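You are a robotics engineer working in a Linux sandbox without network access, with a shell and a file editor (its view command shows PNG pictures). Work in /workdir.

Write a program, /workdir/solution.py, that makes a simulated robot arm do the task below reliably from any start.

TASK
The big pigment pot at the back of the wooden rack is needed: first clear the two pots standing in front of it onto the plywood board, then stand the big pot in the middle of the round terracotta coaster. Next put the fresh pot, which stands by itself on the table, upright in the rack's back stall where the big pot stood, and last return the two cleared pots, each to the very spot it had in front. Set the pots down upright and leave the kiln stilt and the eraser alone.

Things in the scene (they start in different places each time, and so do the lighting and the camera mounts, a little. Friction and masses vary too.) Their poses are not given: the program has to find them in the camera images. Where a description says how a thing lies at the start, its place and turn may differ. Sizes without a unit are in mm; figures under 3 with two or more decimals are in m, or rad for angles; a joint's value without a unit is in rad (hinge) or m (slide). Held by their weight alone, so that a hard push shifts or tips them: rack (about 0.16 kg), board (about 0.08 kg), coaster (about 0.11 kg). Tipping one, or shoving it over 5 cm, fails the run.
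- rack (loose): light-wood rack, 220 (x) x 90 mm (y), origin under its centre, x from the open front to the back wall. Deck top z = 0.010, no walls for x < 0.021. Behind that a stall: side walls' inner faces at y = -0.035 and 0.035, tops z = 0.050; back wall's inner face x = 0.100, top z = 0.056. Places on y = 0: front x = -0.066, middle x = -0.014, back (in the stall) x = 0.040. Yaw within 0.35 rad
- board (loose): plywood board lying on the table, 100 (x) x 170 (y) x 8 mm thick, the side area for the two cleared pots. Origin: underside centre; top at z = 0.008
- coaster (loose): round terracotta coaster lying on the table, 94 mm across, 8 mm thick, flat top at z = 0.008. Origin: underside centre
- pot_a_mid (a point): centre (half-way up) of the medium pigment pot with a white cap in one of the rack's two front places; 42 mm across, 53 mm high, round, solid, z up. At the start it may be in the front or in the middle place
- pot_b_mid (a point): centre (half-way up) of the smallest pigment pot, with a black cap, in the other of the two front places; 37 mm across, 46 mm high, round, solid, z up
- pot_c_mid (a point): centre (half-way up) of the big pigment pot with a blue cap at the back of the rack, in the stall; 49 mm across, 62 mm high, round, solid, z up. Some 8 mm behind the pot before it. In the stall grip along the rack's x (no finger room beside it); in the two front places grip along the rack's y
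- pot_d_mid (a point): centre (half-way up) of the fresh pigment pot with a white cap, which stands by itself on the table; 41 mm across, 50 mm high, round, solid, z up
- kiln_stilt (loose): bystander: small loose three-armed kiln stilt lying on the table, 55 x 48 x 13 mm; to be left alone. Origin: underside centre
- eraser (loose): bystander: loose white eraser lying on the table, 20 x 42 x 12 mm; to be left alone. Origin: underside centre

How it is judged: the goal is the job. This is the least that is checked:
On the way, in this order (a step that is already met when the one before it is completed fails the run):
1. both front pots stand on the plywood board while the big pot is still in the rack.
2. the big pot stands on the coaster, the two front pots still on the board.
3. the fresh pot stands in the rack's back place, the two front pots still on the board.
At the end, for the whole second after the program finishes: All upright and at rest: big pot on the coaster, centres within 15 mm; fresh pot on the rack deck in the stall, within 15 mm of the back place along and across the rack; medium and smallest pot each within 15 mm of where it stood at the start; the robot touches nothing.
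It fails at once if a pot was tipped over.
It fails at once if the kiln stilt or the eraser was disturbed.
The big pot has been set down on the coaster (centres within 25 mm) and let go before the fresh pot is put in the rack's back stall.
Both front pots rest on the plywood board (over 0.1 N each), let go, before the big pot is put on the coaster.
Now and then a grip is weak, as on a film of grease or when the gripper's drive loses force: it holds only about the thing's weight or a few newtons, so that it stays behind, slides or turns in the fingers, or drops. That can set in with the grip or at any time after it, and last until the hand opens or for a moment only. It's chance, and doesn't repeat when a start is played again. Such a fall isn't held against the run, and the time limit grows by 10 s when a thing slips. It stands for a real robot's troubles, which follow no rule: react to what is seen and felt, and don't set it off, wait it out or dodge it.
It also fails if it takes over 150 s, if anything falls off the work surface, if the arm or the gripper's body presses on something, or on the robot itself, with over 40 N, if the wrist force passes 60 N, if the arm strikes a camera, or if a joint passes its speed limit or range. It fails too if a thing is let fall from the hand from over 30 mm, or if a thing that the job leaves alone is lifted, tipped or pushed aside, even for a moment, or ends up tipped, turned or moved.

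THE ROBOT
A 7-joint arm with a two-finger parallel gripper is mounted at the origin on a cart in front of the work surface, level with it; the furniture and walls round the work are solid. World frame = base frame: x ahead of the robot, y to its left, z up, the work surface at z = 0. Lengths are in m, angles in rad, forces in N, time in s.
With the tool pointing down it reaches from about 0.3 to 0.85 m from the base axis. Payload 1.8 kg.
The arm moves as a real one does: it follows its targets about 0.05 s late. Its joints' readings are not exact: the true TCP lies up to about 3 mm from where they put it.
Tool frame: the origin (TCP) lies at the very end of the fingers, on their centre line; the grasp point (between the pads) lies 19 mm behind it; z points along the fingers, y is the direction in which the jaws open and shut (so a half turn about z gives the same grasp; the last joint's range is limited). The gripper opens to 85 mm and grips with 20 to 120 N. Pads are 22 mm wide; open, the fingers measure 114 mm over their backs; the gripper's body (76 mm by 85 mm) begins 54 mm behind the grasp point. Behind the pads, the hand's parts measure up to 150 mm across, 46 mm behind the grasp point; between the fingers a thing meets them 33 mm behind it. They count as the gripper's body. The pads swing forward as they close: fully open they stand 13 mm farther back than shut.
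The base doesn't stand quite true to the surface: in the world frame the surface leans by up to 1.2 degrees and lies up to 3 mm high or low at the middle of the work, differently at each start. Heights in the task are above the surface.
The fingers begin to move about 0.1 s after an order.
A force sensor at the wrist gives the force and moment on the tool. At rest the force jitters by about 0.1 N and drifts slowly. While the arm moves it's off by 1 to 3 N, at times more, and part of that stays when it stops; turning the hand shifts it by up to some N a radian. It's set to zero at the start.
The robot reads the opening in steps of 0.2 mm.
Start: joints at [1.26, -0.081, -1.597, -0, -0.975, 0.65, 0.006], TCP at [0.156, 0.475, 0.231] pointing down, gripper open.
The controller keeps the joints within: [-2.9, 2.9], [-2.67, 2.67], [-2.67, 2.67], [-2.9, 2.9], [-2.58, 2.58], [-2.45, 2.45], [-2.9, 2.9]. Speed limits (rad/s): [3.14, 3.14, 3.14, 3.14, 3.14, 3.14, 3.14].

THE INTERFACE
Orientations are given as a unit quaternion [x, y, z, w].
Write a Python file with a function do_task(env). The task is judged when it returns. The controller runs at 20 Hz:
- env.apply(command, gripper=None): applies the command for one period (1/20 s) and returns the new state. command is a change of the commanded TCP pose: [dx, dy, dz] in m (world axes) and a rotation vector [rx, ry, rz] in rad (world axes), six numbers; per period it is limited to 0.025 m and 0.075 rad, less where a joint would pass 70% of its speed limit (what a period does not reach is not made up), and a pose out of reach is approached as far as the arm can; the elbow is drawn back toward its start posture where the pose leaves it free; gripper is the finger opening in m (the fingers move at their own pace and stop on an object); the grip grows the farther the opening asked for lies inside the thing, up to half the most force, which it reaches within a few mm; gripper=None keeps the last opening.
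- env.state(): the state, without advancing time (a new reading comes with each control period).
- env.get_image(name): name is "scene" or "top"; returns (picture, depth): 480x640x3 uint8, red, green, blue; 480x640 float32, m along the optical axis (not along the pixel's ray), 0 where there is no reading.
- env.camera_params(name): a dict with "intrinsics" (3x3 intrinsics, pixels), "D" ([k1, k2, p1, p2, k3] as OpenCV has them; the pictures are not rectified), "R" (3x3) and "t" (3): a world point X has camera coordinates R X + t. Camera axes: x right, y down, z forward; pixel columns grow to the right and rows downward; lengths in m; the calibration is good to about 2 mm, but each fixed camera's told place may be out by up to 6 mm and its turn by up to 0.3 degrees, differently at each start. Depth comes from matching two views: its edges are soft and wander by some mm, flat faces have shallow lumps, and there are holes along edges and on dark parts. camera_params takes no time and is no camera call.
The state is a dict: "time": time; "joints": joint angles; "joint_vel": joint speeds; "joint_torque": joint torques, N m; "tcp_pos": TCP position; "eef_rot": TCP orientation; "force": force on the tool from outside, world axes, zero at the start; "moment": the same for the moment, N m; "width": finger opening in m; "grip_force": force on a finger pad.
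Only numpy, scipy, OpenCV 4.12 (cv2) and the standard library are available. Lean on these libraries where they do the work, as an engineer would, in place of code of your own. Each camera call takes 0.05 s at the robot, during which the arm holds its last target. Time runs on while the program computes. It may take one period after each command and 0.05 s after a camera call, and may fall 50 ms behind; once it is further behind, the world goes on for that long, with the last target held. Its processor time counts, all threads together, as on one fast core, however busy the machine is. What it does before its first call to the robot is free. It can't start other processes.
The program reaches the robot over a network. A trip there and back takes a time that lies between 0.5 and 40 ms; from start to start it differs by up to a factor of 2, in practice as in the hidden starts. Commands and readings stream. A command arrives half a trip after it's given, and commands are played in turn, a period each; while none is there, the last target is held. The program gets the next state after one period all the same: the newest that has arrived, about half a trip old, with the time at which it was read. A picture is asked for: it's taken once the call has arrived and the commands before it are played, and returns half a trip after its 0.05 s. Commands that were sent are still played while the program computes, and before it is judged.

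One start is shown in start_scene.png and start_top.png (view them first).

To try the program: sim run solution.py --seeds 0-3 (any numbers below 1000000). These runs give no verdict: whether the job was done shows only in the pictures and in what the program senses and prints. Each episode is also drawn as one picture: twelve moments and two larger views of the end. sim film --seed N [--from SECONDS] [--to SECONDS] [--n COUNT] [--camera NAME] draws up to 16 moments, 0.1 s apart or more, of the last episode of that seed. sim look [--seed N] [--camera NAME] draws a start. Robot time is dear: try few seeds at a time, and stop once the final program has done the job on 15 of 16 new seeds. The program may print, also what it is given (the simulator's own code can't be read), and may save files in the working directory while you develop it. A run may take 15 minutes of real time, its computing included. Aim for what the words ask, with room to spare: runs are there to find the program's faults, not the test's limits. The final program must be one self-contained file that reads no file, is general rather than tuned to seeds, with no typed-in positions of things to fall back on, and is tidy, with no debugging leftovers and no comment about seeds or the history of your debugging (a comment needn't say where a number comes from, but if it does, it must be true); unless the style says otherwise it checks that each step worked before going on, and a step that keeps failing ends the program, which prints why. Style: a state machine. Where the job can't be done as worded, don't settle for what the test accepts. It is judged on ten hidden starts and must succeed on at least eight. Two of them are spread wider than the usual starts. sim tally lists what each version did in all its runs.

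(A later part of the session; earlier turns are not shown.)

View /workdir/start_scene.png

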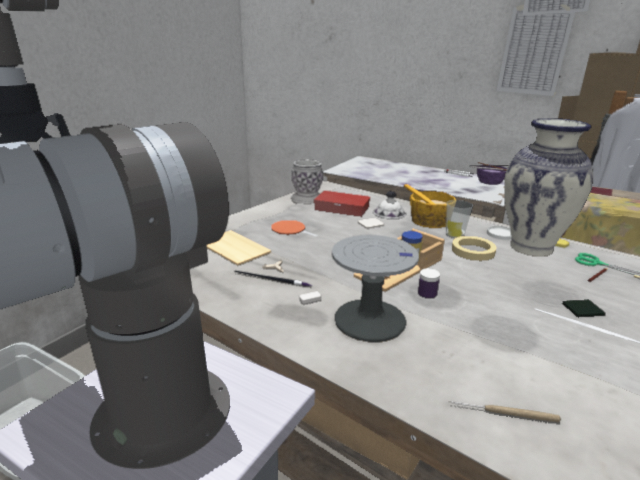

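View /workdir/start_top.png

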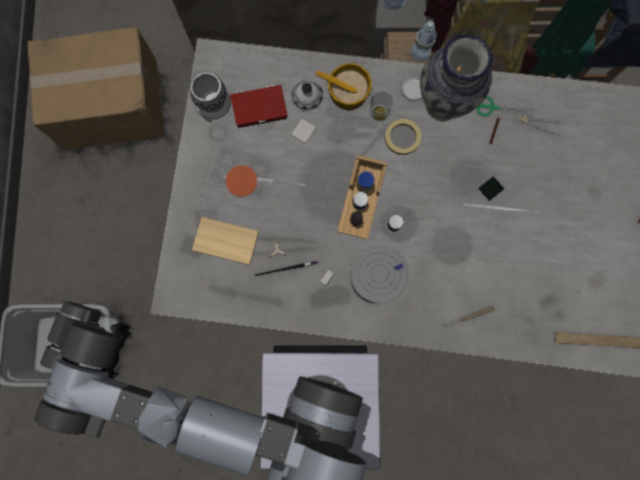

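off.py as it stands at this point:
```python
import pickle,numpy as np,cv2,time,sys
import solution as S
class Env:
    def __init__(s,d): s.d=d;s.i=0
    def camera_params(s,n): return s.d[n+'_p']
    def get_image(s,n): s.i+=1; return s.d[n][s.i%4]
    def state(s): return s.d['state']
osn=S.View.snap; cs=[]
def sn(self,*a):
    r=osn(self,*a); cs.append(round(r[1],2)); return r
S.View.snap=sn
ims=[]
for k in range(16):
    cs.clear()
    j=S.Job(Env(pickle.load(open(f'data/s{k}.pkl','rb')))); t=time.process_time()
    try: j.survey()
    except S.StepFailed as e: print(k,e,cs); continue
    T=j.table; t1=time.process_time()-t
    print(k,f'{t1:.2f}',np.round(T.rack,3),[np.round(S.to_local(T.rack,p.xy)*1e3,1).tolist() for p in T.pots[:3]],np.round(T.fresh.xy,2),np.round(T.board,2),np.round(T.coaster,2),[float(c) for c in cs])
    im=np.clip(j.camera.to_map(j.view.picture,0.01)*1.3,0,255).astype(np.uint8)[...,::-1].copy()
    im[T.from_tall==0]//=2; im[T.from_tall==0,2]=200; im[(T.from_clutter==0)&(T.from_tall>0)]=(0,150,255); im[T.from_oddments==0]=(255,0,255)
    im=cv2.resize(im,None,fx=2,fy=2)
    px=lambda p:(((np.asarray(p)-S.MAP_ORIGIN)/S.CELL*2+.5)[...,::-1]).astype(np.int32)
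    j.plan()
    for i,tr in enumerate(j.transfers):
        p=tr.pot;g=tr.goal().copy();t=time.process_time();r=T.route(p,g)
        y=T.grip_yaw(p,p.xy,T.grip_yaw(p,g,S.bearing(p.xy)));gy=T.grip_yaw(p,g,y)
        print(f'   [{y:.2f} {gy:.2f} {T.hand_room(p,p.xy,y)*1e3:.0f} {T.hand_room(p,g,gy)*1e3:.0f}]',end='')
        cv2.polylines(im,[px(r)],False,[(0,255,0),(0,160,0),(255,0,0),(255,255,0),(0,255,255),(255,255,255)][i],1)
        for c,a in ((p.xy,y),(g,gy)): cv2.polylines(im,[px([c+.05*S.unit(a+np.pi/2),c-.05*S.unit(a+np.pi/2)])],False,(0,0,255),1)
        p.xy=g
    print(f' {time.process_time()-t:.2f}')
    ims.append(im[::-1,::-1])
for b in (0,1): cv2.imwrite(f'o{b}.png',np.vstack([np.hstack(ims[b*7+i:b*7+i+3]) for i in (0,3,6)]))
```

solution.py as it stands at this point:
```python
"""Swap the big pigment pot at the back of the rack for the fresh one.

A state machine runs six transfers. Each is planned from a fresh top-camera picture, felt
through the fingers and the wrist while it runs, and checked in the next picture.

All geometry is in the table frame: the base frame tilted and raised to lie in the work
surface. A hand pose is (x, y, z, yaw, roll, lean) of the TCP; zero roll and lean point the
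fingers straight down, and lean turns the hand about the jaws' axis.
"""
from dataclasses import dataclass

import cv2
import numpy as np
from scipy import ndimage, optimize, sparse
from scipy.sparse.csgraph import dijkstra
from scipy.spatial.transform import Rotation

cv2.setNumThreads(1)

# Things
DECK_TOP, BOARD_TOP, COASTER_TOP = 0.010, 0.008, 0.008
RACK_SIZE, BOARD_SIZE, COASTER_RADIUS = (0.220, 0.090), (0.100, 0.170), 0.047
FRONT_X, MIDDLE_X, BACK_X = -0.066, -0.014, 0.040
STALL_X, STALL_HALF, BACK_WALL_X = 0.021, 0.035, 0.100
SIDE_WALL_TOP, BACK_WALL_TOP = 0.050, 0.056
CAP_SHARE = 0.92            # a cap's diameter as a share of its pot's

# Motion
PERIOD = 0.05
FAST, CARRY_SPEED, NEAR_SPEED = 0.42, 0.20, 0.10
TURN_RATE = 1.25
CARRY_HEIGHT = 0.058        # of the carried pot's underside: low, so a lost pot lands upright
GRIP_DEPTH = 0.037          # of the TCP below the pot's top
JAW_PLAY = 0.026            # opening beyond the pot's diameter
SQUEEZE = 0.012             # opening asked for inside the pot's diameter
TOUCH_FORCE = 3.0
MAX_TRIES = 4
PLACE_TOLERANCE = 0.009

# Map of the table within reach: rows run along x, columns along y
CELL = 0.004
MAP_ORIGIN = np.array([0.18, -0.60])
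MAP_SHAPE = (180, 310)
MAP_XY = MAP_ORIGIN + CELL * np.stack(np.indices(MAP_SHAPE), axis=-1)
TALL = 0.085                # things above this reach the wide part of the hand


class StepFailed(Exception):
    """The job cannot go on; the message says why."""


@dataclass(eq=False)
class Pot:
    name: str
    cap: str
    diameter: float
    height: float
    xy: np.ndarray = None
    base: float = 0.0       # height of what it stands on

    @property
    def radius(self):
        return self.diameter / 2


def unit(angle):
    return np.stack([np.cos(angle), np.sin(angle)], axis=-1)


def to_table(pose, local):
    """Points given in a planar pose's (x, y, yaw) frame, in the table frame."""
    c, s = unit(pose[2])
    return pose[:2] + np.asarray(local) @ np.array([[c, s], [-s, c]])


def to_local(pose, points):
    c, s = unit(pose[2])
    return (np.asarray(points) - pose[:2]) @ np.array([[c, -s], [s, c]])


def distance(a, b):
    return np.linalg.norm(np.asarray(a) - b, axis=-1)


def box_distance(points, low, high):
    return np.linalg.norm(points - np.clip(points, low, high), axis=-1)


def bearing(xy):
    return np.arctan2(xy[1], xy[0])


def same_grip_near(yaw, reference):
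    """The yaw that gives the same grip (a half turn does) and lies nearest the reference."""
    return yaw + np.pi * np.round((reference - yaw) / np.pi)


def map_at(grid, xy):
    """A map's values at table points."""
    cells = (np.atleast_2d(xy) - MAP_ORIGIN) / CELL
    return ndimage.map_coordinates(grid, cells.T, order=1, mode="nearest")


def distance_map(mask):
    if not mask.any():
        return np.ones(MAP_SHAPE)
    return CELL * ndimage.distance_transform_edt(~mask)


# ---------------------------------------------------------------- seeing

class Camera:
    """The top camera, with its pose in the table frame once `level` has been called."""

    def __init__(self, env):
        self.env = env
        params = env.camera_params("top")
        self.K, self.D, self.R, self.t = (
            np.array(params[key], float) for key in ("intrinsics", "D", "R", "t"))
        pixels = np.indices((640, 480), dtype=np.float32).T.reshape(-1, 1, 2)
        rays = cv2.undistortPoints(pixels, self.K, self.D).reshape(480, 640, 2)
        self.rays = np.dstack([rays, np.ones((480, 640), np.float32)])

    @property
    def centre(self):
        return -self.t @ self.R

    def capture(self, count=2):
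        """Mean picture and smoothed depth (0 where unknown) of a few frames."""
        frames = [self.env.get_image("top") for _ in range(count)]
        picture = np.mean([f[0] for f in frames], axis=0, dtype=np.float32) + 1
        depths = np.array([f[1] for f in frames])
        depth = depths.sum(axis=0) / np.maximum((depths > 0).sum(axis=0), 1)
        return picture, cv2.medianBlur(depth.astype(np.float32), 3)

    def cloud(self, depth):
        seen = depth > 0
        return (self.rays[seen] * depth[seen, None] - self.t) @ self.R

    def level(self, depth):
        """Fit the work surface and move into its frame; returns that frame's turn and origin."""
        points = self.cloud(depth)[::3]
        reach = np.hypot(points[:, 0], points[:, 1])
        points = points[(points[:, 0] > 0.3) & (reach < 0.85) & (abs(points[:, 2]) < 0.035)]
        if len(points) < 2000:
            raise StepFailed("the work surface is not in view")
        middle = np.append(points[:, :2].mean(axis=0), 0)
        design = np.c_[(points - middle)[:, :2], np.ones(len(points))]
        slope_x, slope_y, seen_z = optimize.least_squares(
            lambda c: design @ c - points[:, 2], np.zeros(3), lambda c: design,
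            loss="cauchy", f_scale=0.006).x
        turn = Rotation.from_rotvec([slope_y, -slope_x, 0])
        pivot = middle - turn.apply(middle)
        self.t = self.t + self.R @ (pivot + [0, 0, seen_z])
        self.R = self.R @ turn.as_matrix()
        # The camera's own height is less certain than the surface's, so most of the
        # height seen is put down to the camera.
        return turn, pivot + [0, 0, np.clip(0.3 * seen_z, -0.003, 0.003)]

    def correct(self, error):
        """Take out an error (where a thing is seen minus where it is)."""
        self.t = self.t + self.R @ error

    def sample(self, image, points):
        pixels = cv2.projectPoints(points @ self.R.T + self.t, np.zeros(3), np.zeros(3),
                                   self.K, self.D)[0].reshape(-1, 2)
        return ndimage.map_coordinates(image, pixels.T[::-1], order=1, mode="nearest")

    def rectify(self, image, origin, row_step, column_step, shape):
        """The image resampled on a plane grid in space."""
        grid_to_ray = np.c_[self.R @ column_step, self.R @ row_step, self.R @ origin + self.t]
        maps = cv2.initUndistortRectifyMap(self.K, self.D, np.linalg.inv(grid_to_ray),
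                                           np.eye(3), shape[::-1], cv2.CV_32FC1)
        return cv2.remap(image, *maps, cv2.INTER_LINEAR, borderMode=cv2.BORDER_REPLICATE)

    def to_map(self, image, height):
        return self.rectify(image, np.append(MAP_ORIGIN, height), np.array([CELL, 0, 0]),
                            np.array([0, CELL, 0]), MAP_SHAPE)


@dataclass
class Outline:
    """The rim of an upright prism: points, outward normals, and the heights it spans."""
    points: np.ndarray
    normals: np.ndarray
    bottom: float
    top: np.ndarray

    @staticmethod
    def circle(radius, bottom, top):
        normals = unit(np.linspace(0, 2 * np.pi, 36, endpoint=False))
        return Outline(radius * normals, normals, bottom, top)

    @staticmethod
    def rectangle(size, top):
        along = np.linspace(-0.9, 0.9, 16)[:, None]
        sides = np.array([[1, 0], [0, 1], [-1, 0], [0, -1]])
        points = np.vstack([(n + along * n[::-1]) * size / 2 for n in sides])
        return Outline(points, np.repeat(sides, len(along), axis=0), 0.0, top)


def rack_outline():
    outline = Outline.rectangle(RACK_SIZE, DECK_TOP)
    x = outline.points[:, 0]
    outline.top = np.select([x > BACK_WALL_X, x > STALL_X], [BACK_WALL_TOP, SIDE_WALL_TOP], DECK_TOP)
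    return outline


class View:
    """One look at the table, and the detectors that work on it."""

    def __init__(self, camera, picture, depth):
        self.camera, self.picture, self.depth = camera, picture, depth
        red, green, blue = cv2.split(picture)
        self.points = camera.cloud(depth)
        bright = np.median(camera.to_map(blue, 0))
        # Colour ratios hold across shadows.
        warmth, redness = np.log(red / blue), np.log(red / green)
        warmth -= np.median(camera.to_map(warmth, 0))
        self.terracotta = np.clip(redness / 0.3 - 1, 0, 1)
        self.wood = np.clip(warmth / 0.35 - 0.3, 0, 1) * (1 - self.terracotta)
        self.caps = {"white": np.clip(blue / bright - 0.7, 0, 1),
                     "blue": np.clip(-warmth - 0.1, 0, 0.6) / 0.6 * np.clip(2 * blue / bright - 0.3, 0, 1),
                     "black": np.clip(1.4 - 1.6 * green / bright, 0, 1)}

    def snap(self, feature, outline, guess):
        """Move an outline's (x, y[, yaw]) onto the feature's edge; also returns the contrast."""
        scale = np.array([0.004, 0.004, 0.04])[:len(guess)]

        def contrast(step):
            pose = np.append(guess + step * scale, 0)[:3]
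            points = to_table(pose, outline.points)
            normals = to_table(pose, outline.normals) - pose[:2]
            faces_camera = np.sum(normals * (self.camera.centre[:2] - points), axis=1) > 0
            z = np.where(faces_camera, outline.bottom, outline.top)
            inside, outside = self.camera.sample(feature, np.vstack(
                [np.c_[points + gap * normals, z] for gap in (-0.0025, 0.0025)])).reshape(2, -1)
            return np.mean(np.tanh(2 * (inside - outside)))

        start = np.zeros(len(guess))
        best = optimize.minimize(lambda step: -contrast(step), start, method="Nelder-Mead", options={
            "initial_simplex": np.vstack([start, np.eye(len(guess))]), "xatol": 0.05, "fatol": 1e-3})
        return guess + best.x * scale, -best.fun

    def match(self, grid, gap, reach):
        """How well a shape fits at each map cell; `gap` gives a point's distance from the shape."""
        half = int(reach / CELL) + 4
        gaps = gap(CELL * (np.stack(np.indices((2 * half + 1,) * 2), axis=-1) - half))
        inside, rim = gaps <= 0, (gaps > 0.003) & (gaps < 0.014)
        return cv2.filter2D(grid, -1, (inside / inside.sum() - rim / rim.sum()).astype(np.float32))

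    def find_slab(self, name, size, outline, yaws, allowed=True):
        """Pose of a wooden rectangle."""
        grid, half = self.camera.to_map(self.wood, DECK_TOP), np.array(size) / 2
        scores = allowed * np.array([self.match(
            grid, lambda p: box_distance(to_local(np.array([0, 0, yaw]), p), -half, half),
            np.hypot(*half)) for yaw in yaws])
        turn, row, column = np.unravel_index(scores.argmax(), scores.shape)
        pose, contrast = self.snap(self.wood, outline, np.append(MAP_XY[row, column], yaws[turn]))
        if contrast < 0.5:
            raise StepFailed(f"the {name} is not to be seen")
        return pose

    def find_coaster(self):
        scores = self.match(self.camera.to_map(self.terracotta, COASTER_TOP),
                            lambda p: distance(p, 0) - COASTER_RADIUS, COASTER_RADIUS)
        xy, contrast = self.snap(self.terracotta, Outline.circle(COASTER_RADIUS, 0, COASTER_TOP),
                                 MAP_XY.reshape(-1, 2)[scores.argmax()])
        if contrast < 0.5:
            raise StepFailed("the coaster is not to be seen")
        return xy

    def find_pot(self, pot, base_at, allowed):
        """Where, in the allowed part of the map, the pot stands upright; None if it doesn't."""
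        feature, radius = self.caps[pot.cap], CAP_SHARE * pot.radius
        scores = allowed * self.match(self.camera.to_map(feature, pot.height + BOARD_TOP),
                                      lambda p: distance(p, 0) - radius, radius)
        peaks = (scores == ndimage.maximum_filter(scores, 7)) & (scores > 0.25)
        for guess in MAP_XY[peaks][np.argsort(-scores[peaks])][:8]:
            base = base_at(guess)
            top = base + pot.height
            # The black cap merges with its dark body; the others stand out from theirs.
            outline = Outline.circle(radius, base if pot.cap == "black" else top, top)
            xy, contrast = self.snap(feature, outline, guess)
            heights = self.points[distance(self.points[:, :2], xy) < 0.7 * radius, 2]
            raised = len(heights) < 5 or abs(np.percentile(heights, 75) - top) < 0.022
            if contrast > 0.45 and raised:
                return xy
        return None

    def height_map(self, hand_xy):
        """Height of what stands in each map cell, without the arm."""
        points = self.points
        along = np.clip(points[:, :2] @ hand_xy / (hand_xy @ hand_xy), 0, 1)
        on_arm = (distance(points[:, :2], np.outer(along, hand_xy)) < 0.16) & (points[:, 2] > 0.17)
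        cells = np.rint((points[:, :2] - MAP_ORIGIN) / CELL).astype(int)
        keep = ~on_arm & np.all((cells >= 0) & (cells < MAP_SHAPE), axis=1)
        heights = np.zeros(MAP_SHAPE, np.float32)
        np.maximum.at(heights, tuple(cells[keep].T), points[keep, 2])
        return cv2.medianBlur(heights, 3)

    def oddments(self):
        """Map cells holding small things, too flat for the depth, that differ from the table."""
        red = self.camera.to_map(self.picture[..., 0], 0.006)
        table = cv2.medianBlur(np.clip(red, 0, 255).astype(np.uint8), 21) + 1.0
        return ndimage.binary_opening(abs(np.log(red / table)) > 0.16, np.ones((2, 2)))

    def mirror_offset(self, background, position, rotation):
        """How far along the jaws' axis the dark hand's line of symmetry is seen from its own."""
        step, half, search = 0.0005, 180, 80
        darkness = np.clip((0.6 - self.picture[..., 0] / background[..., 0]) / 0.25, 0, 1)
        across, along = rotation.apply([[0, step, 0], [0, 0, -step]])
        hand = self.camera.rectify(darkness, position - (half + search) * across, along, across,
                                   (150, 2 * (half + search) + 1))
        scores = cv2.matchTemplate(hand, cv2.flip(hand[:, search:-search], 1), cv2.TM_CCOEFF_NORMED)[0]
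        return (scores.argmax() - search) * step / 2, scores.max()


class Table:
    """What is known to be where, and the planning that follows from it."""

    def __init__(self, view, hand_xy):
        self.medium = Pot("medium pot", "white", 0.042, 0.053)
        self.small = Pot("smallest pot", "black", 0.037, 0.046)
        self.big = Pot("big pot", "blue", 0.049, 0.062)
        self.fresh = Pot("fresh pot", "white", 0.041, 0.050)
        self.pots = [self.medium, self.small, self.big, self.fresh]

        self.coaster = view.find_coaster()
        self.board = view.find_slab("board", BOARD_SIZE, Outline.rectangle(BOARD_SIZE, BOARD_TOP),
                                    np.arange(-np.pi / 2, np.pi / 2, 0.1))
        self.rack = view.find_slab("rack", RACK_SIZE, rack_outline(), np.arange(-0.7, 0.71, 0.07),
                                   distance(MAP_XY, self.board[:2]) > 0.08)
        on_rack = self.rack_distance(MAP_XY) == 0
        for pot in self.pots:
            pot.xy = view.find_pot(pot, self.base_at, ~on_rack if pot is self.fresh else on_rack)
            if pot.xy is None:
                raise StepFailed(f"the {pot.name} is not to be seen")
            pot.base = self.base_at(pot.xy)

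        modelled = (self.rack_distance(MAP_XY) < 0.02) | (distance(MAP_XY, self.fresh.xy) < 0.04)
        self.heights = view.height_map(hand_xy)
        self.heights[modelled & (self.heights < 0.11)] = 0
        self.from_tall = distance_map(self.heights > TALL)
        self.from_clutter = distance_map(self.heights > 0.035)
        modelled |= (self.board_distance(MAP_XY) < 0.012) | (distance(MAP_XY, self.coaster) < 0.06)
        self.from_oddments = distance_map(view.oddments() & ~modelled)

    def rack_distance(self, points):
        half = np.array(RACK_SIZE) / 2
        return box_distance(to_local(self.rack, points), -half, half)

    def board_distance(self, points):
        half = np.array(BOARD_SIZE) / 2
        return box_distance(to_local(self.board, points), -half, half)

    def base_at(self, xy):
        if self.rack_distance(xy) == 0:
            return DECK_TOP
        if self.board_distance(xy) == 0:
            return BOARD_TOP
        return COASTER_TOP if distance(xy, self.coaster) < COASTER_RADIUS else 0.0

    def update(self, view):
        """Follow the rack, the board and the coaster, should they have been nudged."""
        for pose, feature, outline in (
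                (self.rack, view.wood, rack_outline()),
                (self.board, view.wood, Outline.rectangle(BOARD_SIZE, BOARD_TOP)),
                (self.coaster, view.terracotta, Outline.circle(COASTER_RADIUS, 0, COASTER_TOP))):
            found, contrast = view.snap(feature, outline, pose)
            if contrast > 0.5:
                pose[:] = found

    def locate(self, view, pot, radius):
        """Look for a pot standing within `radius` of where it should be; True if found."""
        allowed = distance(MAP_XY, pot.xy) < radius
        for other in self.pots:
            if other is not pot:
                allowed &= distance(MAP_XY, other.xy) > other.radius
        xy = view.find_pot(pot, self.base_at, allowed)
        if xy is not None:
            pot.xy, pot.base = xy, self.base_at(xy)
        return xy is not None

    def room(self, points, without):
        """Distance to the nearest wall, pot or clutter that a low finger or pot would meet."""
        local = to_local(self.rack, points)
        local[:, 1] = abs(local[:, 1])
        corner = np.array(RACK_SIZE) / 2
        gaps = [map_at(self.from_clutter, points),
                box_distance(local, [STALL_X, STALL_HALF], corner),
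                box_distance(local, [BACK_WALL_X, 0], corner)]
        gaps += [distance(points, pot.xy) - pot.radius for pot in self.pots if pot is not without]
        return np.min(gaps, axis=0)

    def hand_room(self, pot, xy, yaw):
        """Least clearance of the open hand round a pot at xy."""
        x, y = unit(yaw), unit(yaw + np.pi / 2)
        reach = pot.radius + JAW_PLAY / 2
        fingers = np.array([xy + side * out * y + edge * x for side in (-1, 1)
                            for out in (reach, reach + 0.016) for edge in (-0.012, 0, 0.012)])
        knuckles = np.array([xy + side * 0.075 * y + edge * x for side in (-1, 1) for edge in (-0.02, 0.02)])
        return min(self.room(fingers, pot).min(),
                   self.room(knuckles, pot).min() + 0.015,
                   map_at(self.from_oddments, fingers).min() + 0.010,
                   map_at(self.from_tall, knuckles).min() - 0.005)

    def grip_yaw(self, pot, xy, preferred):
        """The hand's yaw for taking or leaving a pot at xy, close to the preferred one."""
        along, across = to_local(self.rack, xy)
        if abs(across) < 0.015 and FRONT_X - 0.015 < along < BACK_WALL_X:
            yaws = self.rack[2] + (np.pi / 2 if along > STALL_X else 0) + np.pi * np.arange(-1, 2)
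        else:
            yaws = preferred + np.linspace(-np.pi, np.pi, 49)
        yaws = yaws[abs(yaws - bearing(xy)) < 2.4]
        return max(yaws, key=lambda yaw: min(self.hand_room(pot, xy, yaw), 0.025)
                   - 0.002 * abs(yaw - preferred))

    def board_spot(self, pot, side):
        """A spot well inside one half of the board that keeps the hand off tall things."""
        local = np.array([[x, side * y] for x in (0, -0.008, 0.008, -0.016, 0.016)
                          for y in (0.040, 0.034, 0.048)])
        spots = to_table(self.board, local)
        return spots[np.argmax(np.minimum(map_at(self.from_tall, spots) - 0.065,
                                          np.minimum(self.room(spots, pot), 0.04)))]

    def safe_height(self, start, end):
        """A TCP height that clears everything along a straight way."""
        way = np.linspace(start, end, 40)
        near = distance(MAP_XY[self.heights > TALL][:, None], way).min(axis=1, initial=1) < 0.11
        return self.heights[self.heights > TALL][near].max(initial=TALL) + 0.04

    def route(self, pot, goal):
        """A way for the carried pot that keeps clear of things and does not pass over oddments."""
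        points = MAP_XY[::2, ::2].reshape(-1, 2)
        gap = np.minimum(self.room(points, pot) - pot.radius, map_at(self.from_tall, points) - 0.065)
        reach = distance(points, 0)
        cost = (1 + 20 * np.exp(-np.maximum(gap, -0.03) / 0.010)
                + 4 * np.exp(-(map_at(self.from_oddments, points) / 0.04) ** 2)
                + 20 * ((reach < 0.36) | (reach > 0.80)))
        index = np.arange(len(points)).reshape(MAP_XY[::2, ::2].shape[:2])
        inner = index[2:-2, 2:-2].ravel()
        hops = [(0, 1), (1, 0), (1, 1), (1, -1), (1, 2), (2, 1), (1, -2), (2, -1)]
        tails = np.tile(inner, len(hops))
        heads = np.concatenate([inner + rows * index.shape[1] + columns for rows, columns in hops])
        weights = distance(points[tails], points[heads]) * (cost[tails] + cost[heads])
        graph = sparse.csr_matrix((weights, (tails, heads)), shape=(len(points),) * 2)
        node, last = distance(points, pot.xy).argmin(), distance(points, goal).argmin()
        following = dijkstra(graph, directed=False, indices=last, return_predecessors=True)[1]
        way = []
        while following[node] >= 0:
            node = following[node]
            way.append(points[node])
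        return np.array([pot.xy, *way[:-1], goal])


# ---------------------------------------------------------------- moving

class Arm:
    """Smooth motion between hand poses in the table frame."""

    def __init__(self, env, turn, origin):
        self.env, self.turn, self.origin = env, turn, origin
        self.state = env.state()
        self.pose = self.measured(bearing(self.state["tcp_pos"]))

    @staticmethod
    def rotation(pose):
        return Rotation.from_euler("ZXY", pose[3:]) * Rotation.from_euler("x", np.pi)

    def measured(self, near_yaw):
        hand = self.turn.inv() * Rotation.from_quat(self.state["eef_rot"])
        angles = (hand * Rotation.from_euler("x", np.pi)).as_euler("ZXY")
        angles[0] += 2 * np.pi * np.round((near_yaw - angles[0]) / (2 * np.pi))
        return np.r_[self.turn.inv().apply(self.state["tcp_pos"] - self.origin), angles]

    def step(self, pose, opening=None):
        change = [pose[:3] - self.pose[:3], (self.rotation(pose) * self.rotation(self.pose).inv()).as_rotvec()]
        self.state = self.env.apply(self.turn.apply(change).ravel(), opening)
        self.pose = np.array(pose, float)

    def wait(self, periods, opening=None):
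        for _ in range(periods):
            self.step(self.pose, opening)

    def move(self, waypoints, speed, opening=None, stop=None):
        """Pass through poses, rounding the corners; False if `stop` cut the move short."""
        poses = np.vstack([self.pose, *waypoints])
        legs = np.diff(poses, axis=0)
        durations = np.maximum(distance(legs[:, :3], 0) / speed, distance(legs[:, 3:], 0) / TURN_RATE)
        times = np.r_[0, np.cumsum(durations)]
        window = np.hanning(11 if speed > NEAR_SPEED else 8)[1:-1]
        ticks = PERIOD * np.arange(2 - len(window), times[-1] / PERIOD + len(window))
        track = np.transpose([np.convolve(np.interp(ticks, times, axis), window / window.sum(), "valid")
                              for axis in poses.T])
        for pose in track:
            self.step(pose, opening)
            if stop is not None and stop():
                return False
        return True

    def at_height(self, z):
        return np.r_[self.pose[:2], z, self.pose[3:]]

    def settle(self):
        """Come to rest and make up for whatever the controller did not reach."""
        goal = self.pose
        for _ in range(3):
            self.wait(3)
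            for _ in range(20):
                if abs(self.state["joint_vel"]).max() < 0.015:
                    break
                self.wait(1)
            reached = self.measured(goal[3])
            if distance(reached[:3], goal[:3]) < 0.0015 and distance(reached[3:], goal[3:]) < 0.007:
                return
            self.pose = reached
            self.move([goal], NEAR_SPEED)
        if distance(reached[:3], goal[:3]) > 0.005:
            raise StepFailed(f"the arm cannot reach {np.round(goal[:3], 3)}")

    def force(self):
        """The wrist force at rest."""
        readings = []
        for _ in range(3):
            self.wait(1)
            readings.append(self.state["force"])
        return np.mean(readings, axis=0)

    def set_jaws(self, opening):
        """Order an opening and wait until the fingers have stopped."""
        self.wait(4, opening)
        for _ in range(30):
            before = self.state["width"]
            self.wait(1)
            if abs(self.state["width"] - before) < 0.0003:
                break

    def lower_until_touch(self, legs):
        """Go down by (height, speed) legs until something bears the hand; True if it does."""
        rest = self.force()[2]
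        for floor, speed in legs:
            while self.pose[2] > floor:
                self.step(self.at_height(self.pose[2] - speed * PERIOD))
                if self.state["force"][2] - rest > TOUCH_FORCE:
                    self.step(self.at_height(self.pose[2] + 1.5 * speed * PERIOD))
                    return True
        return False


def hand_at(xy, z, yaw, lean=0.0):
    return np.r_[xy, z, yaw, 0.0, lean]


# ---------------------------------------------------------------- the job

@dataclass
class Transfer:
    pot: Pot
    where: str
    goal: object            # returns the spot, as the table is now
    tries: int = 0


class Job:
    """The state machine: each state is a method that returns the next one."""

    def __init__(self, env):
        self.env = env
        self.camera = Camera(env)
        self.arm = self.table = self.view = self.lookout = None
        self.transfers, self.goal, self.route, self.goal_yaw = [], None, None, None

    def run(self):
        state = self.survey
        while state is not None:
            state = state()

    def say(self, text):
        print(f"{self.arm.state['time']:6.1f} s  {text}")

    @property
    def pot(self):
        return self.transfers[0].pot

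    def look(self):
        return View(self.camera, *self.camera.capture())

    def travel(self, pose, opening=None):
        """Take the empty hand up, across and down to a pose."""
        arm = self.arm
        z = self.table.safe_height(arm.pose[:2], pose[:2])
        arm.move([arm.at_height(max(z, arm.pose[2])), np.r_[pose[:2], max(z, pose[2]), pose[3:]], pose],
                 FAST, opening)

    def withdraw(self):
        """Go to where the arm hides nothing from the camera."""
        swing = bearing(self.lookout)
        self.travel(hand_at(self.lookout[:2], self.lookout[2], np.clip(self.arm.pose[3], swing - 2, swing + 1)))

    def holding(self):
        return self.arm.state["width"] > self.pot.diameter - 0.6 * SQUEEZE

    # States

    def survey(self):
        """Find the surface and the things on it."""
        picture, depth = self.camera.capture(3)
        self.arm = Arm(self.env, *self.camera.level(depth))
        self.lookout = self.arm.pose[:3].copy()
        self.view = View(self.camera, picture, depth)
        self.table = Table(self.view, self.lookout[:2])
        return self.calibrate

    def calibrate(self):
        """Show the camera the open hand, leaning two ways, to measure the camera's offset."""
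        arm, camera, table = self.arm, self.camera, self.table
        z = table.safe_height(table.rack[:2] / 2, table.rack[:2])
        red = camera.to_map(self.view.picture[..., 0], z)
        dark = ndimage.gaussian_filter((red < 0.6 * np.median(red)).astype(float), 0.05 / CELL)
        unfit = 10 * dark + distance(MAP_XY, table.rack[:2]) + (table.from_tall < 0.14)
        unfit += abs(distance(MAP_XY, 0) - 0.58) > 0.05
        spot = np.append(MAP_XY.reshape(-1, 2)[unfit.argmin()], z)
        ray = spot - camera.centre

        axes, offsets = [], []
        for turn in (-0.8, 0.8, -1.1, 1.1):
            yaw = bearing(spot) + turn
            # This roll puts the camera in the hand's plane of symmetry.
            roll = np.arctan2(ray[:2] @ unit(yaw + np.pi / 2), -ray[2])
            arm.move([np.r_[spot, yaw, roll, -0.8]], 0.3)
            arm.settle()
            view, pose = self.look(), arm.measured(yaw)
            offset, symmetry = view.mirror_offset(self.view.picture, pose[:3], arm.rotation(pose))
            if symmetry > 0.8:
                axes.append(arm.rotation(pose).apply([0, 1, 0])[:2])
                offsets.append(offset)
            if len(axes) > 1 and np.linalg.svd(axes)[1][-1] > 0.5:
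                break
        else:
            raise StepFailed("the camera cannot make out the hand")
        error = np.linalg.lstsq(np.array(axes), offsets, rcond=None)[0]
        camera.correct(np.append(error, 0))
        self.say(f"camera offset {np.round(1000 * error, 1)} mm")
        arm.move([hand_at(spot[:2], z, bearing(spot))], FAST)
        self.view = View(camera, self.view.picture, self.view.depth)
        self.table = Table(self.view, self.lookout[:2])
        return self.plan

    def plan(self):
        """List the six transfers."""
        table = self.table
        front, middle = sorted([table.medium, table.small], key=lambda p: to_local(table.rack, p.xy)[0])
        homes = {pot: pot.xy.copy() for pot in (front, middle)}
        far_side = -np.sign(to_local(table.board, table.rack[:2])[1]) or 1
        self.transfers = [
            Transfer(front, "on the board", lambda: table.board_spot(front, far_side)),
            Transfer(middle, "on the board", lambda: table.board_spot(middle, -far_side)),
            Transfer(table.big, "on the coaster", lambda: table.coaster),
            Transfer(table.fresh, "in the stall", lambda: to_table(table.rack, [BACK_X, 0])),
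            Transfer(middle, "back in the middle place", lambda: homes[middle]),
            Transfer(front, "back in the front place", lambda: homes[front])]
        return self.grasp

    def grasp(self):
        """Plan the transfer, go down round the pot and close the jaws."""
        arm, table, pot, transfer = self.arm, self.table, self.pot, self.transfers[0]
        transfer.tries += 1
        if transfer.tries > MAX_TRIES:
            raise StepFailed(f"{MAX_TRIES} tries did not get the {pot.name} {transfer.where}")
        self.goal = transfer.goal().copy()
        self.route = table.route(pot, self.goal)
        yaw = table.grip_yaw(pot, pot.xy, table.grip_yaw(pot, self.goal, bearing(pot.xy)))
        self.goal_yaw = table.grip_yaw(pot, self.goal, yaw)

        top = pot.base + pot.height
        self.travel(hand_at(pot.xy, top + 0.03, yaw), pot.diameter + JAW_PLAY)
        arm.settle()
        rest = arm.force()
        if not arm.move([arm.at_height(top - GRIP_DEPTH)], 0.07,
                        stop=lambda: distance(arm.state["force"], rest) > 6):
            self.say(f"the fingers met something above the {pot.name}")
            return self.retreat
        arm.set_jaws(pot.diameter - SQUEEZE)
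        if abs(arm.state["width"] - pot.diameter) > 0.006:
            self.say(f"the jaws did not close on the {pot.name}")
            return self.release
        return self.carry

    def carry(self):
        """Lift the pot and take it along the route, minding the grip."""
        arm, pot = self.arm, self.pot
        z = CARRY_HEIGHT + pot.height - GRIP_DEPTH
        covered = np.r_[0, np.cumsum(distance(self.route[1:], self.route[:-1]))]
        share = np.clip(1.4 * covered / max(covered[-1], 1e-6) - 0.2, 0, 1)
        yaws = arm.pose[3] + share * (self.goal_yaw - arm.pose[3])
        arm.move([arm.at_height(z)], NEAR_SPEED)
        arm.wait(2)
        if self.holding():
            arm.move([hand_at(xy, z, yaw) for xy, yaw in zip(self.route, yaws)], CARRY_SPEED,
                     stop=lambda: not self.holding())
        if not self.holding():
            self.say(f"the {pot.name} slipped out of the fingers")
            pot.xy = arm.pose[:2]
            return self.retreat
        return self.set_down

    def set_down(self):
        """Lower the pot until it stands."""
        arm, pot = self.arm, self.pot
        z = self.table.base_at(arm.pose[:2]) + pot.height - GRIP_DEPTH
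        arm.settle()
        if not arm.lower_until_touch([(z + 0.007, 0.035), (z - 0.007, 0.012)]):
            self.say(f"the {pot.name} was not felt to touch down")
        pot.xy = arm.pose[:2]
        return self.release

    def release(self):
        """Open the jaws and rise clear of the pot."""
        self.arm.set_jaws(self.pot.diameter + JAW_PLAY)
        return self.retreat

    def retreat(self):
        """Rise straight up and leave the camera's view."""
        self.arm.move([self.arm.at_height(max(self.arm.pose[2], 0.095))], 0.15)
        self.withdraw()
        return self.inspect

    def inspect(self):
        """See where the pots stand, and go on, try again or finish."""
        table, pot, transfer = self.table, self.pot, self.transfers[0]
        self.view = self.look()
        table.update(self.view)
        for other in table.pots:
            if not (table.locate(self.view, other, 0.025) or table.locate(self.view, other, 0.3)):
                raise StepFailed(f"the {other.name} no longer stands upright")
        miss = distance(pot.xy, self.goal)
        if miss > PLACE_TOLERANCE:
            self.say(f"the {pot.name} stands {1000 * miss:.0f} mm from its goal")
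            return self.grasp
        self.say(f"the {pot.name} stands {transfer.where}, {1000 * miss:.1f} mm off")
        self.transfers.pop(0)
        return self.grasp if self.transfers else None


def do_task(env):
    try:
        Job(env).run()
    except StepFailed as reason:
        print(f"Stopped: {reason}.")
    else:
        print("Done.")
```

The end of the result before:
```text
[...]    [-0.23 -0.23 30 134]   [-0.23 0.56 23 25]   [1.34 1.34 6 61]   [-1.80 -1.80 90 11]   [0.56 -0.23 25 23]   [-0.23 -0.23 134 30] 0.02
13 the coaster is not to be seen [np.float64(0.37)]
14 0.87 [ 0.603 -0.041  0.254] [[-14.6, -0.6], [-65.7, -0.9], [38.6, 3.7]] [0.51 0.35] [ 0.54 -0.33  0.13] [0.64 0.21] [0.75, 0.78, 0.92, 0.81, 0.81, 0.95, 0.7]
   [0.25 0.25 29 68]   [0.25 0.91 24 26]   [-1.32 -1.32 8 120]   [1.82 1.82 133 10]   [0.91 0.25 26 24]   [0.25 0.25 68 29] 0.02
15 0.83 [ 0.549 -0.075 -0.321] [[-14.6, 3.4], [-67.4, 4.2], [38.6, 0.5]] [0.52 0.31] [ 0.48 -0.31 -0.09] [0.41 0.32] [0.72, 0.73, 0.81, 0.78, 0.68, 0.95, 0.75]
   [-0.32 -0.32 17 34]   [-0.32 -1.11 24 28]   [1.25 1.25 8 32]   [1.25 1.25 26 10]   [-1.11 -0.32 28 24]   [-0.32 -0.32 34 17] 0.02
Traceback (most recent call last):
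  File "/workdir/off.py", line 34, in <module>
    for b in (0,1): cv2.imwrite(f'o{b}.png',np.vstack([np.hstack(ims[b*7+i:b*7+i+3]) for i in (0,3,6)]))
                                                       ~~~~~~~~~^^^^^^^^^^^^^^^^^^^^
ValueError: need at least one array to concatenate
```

```bash
cd /workdir; cat > col.py <<'E'
import pickle,numpy as np,cv2
import solution as S
exec(open('off.py').read().split('osn=')[0])
osn=S.View.snap
S.View.snap=lambda s,*a:(lambda r:(r[0],r[1]+.2))(osn(s,*a))
for k in range(16):
    j=S.Job(Env(pickle.load(open(f'data/s{k}.pkl','rb')))); j.survey();T=j.table
    im=j.camera.to_map(j.view.picture,.008); w=np.log(im[...,0]/im[...,2]); r=np.log(im[...,0]/im[...,1]); g=np.log(im[...,1]/im[...,2])
    print(k,'med',np.round([np.median(w),np.median(r),np.median(im[...,2])],2),end=' ')
    for n,m in (('B',S.distance(S.MAP_XY,T.board[:2])<.04),('C',S.distance(S.MAP_XY,T.coaster)<.04),('R',S.distance(S.MAP_XY,S.to_table(T.rack,[-.1,0]))<.008),('T',(S.distance(S.MAP_XY,[.5,0])<.3)&(w<.35)&(w>-.2))):
        print(n,np.round(np.percentile(w[m],[5,95]),2),np.round(np.percentile(r[m],[5,95]),2),end=' ')
    print([im[tuple(np.rint((p.xy+[.012,0]-S.MAP_ORIGIN)/S.CELL).astype(int))].astype(int).tolist() for p in T.pots[:3]])
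E
python3 col.py
```

```text
0 med [1.1000e-01 4.0000e-02 1.0238e+02] B [0.51 0.52] [0.17 0.18] C [1.   1.02] [0.57 0.59] R [0.59 0.62] [0.26 0.28] T [0.03 0.12] [0.   0.05] [[166, 163, 156], [36, 34, 33], [35, 51, 94]]
1 med [1.70e-01 6.00e-02 9.48e+01] B [0.55 0.56] [0.16 0.16] C [1.09 1.12] [0.62 0.64] R [0.69 0.71] [0.25 0.26] T [0.04 0.18] [-0.02  0.07] [[167, 161, 149], [35, 33, 31], [36, 52, 91]]
2 med [1.300e-01 5.000e-02 1.026e+02] B [0.52 0.53] [0.17 0.18] C [1.05 1.07] [0.6  0.62] R [0.65 0.67] [0.25 0.26] T [0.04 0.14] [0.01 0.06] [[164, 160, 152], [35, 33, 31], [31, 49, 92]]
3 med [1.0000e-01 5.0000e-02 1.0279e+02] B [0.51 0.53] [0.18 0.19] C [0.99 1.01] [0.57 0.58] R [0.58 0.59] [0.23 0.24] T [-0.    0.11] [0.   0.05] [[174, 171, 167], [38, 36, 36], [33, 51, 98]]
Traceback (most recent call last):
  File "/workdir/col.py", line 7, in <module>
    j=S.Job(Env(pickle.load(open(f'data/s{k}.pkl','rb')))); j.survey();T=j.table
                                                            ~~~~~~~~^^
  File "/workdir/solution.py", line 612, in survey
    self.table = Table(self.view, self.lookout[:2])
                 ~~~~~^^^^^^^^^^^^^^^^^^^^^^^^^^^^^
  File "/workdir/solution.py", line 332, in __init__
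    self.rack = view.find_slab("rack", RACK_SIZE, rack_outline(), np.arange(-0.7, 0.71, 0.07),
                ~~~~~~~~~~~~~~^^^^^^^^^^^^^^^^^^^^^^^^^^^^^^^^^^^^^^^^^^^^^^^^^^^^^^^^^^^^^^^^
  File "/workdir/solution.py", line 261, in find_slab
    raise StepFailed(f"the {name} is not to be seen")
solution.StepFailed: the rack is not to be seen
```

```bash
cd /workdir; python3 - <<'E'
import pickle,numpy as np,cv2
P={4:dict(B=(77,700-408),C=(99,595-408)),9:dict(B=(640-480,141),C=(800-480,190)),13:dict(B=(567-480,688-408),C=(860-480,569-408)),8:dict(B=(347,213),C=(125,197)),5:dict(B=(833-480,590-408),C=(59,665-408)),6:dict(B=(160,540-408),C=(89,604-408)),15:dict(B=(1800-1440,634-408),C=(95,665-408))}
for k,v in P.items():
    im=pickle.load(open(f'data/s{k}.pkl','rb'))['top'][0][0].astype(float)+1
    print(k,end=' ')
    for n,(u,w) in {**v,'T':(100,300),'T2':(150,110),'T3':(400,320)}.items():
        u=int(u/1.2+130);w=int(w/1.2+40);c=im[w-8:w+8,u-8:u+8].reshape(-1,3)
        print(n,np.median(c,0),np.round(np.percentile(np.log(c[:,0]/c[:,1]),[5,95]),2),np.round(np.percentile(np.log(c[:,1]/c[:,2]),[5,95]),2),end=' ') if n in 'BC' else print(n,np.median(c,0),end=' ')
    print()
E
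```

```text
4 B [161. 160. 111.] [-0.01  0.11] [0.34 0.38] C [142.  74.  49.] [0.63 0.66] [0.39 0.43] T [161. 161. 113.] T2 [106. 105. 102.] T3 [138. 132. 123.] 
9 B [164.  154.5 108. ] [0.01 0.11] [0.35 0.37] C [135.  74.  47.] [0.6  0.62] [0.42 0.46] T [128. 122. 113.] T2 [115. 112. 107.] T3 [127. 121. 112.] 
13 B [157. 129.  96.] [0.2  0.21] [0.28 0.3 ] C [115.  68.  48.] [0.51 0.54] [0.33 0.37] T [143. 117.  90.] T2 [118. 114. 108.] T3 [114. 111. 103.] 
8 B [161. 139.  96.] [0.11 0.19] [0.36 0.38] C [159.   86.   53.5] [0.6  0.62] [0.47 0.5 ] T [136. 125. 111.] T2 [110. 111. 112.] T3 [135. 125. 111.] 
5 B [156.  138.5  96. ] [0.07 0.19] [0.35 0.37] C [155.  89.  54.] [0.54 0.58] [0.47 0.51] T [132. 123. 112.] T2 [107. 106. 106.] T3 [129.  121.  110.5] 
6 B [138. 115.  86.] [0.11 0.2 ] [0.28 0.3 ] C [139.  77.  54.] [0.57 0.6 ] [0.34 0.38] T [119. 114. 108.] T2 [132.5 118.   92. ] T3 [110. 105. 100.] 
15 B [161. 141. 101.] [0.04 0.16] [0.33 0.35] C [160.  90.  64.] [0.55 0.59] [0.33 0.36] T [137. 130. 120.] T2 [114. 110. 106.] T3 [140. 134. 124.]
```

```bash
cd /workdir; python3 - <<'E'
s=open('solution.py').read()
a=s.index('        # Colour ratios hold'); b=s.index('    def snap(')
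s=s[:a]+'''        # Colour ratios, taken relative to the table's, hold across shadows and tinted light.
        redness, yellowness = (ratio - np.median(camera.to_map(ratio, 0))
                               for ratio in (np.log(red / green), np.log(green / blue)))
        self.terracotta = ramp(redness, 0.1, 0.5)
        self.wood = ramp(yellowness, 0.04, 0.24) * ramp(redness, 0.42, 0.30)
        self.caps = {"white": ramp(blue / bright, 0.7, 1.7),
                     "blue": ramp(redness + yellowness, -0.1, -0.7) * ramp(blue / bright, 0.15, 0.65),
                     "black": ramp(green / bright, 0.9, 0.25)}

'''+s[b:]
s=s.replace('''def unit(angle):''','''def ramp(value, zero, one):
    return np.clip((value - zero) / (one - zero), 0, 1)


def unit(angle):''')
a=s.index('        self.coaster = view.find_coaster()'); b=s.index('        on_rack = ')
s=s[:a]+'''        blue_cap = view.find_pot(self.big, lambda xy: DECK_TOP, True)
        if blue_cap is None:
            raise StepFailed("the big pot is not to be seen")
        self.rack = view.find_slab("rack", RACK_SIZE, rack_outline(), np.arange(-0.7, 0.71, 0.07),
                                   distance(MAP_XY, blue_cap) < BACK_X + 0.02)
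        self.board = view.find_slab("board", BOARD_SIZE, Outline.rectangle(BOARD_SIZE, BOARD_TOP),
                                    np.arange(-np.pi / 2, np.pi / 2, 0.1), self.rack_distance(MAP_XY) > 0.03)
        self.coaster = view.find_coaster()
'''+s[b:]
s=s.replace("yaws, allowed=True)","yaws, allowed)").replace("darkness = np.clip((0.6 - self.picture[..., 0] / background[..., 0]) / 0.25, 0, 1)","darkness = ramp(self.picture[..., 0] / background[..., 0], 0.6, 0.35)")
s=s.replace("share = np.clip(1.4 * covered / max(covered[-1], 1e-6) - 0.2, 0, 1)","share = ramp(covered / max(covered[-1], 1e-6), 0.15, 0.85)")
open('solution.py','w').write(s)
E
python3 off.py | grep -v '^   '
```

View /workdir/o1.png

```text
0 0.90 [ 0.613 -0.081 -0.343] [[-15.1, 1.6], [-66.4, -2.3], [38.6, 3.1]] [0.64 0.27] [ 0.52 -0.36  0.13] [0.41 0.36] [0.95, 0.9, 0.91, 0.88, 0.82, 0.79, 0.95, 0.35, 0.71]
1 0.87 [0.541 0.06  0.326] [[-13.2, -1.3], [-67.2, 3.0], [37.9, 2.3]] [0.35 0.32] [ 0.48 -0.4   0.06] [0.58 0.27] [0.95, 0.94, 0.93, 0.84, 0.84, 0.83, 0.95, 0.74]
2 0.84 [ 0.579 -0.071  0.016] [[-15.2, 2.7], [-67.3, -3.8], [38.9, 0.9]] [0.44 0.23] [0.6  0.32 0.12] [ 0.53 -0.33] [0.95, 0.94, 0.92, 0.86, 0.81, 0.8, 0.95, 0.62]
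3 0.87 [ 0.61  -0.058  0.262] [[-67.2, 2.0], [-13.8, -1.7], [40.7, 2.1]] [ 0.56 -0.41] [ 0.41  0.33 -0.01] [0.6 0.1] [0.95, 0.94, 0.94, 0.83, 0.82, 0.85, 0.95, 0.68]
4 0.85 [ 0.557 -0.083 -0.3  ] [[-65.5, -2.4], [-14.2, 1.2], [38.2, 0.0]] [ 0.49 -0.19] [ 0.35  0.34 -0.2 ] [0.6  0.29] [0.95, 0.94, 0.94, 0.9, 0.8, 0.79, 0.95, 0.79]
5 0.85 [ 0.655 -0.043 -0.154] [[-14.6, 3.3], [-66.7, 2.5], [39.7, -1.3]] [0.63 0.24] [ 0.58 -0.31 -0.27] [0.42 0.39] [0.95, 0.94, 0.94, 0.88, 0.83, 0.82, 0.95, 0.77]
6 0.82 [ 0.652 -0.079 -0.304] [[-13.9, 0.6], [-67.8, -0.0], [40.4, 2.0]] [ 0.61 -0.3 ] [ 0.7   0.15 -0.29] [0.54 0.32] [0.94, 0.93, 0.89, 0.9, 0.77, 0.7, 0.94, 0.69]
7 0.81 [ 0.594 -0.088 -0.186] [[-65.2, 3.8], [-14.3, -3.3], [38.6, 2.4]] [0.36 0.32] [0.67 0.17 0.2 ] [ 0.48 -0.38] [0.95, 0.94, 0.9, 0.9, 0.83, 0.85, 0.95, 0.74]
8 0.80 [ 0.569 -0.026  0.197] [[-65.8, 1.2], [-15.4, -0.5], [37.9, 0.2]] [0.46 0.23] [ 0.51 -0.3  -0.08] [0.56 0.23] [0.94, 0.94, 0.94, 0.91, 0.82, 0.83, 0.94, 0.73]
9 0.80 [ 0.662 -0.082 -0.127] [[-65.4, 0.3], [-14.2, -2.0], [38.2, -2.6]] [0.52 0.4 ] [ 0.69  0.18 -0.14] [ 0.58 -0.21] [0.95, 0.93, 0.92, 0.85, 0.82, 0.7, 0.95, 0.7]
10 0.81 [ 0.666 -0.025 -0.283] [[-66.4, -3.1], [-14.8, -1.7], [37.0, 1.8]] [0.65 0.15] [0.47 0.32 0.07] [ 0.6  -0.27] [0.94, 0.92, 0.89, 0.82, 0.8, 0.72, 0.94, 0.64]
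11 0.82 [ 0.55  -0.062 -0.066] [[-15.2, 3.7], [-66.4, 1.2], [38.4, -2.7]] [0.52 0.23] [ 0.46 -0.33  0.03] [0.38 0.34] [0.95, 0.93, 0.93, 0.91, 0.84, 0.8, 0.95, 0.63]
12 0.80 [ 0.607  0.078 -0.229] [[-65.3, -2.3], [-14.3, 3.4], [40.2, 0.5]] [ 0.6  -0.23] [ 0.43  0.35 -0.24] [0.65 0.19] [0.95, 0.93, 0.94, 0.86, 0.83, 0.83, 0.95, 0.71]
13 0.81 [ 0.619 -0.027 -0.17 ] [[-13.2, 0.1], [-65.5, 0.0], [36.8, 0.5]] [0.59 0.16] [ 0.35  0.33 -0.3 ] [ 0.61 -0.36] [0.92, 0.89, 0.86, 0.68, 0.84, 0.79, 0.92, 0.72]
14 0.83 [ 0.603 -0.041  0.255] [[-14.6, -0.5], [-65.7, -0.8], [38.6, 3.7]] [0.51 0.35] [ 0.54 -0.33  0.13] [0.64 0.21] [0.95, 0.94, 0.9, 0.88, 0.81, 0.81, 0.95, 0.7]
15 0.80 [ 0.549 -0.075 -0.317] [[-14.4, 3.8], [-67.3, 4.8], [38.8, 0.7]] [0.52 0.31] [ 0.48 -0.31 -0.09] [0.41 0.32] [0.95, 0.93, 0.91, 0.89, 0.78, 0.7, 0.95, 0.75]
```

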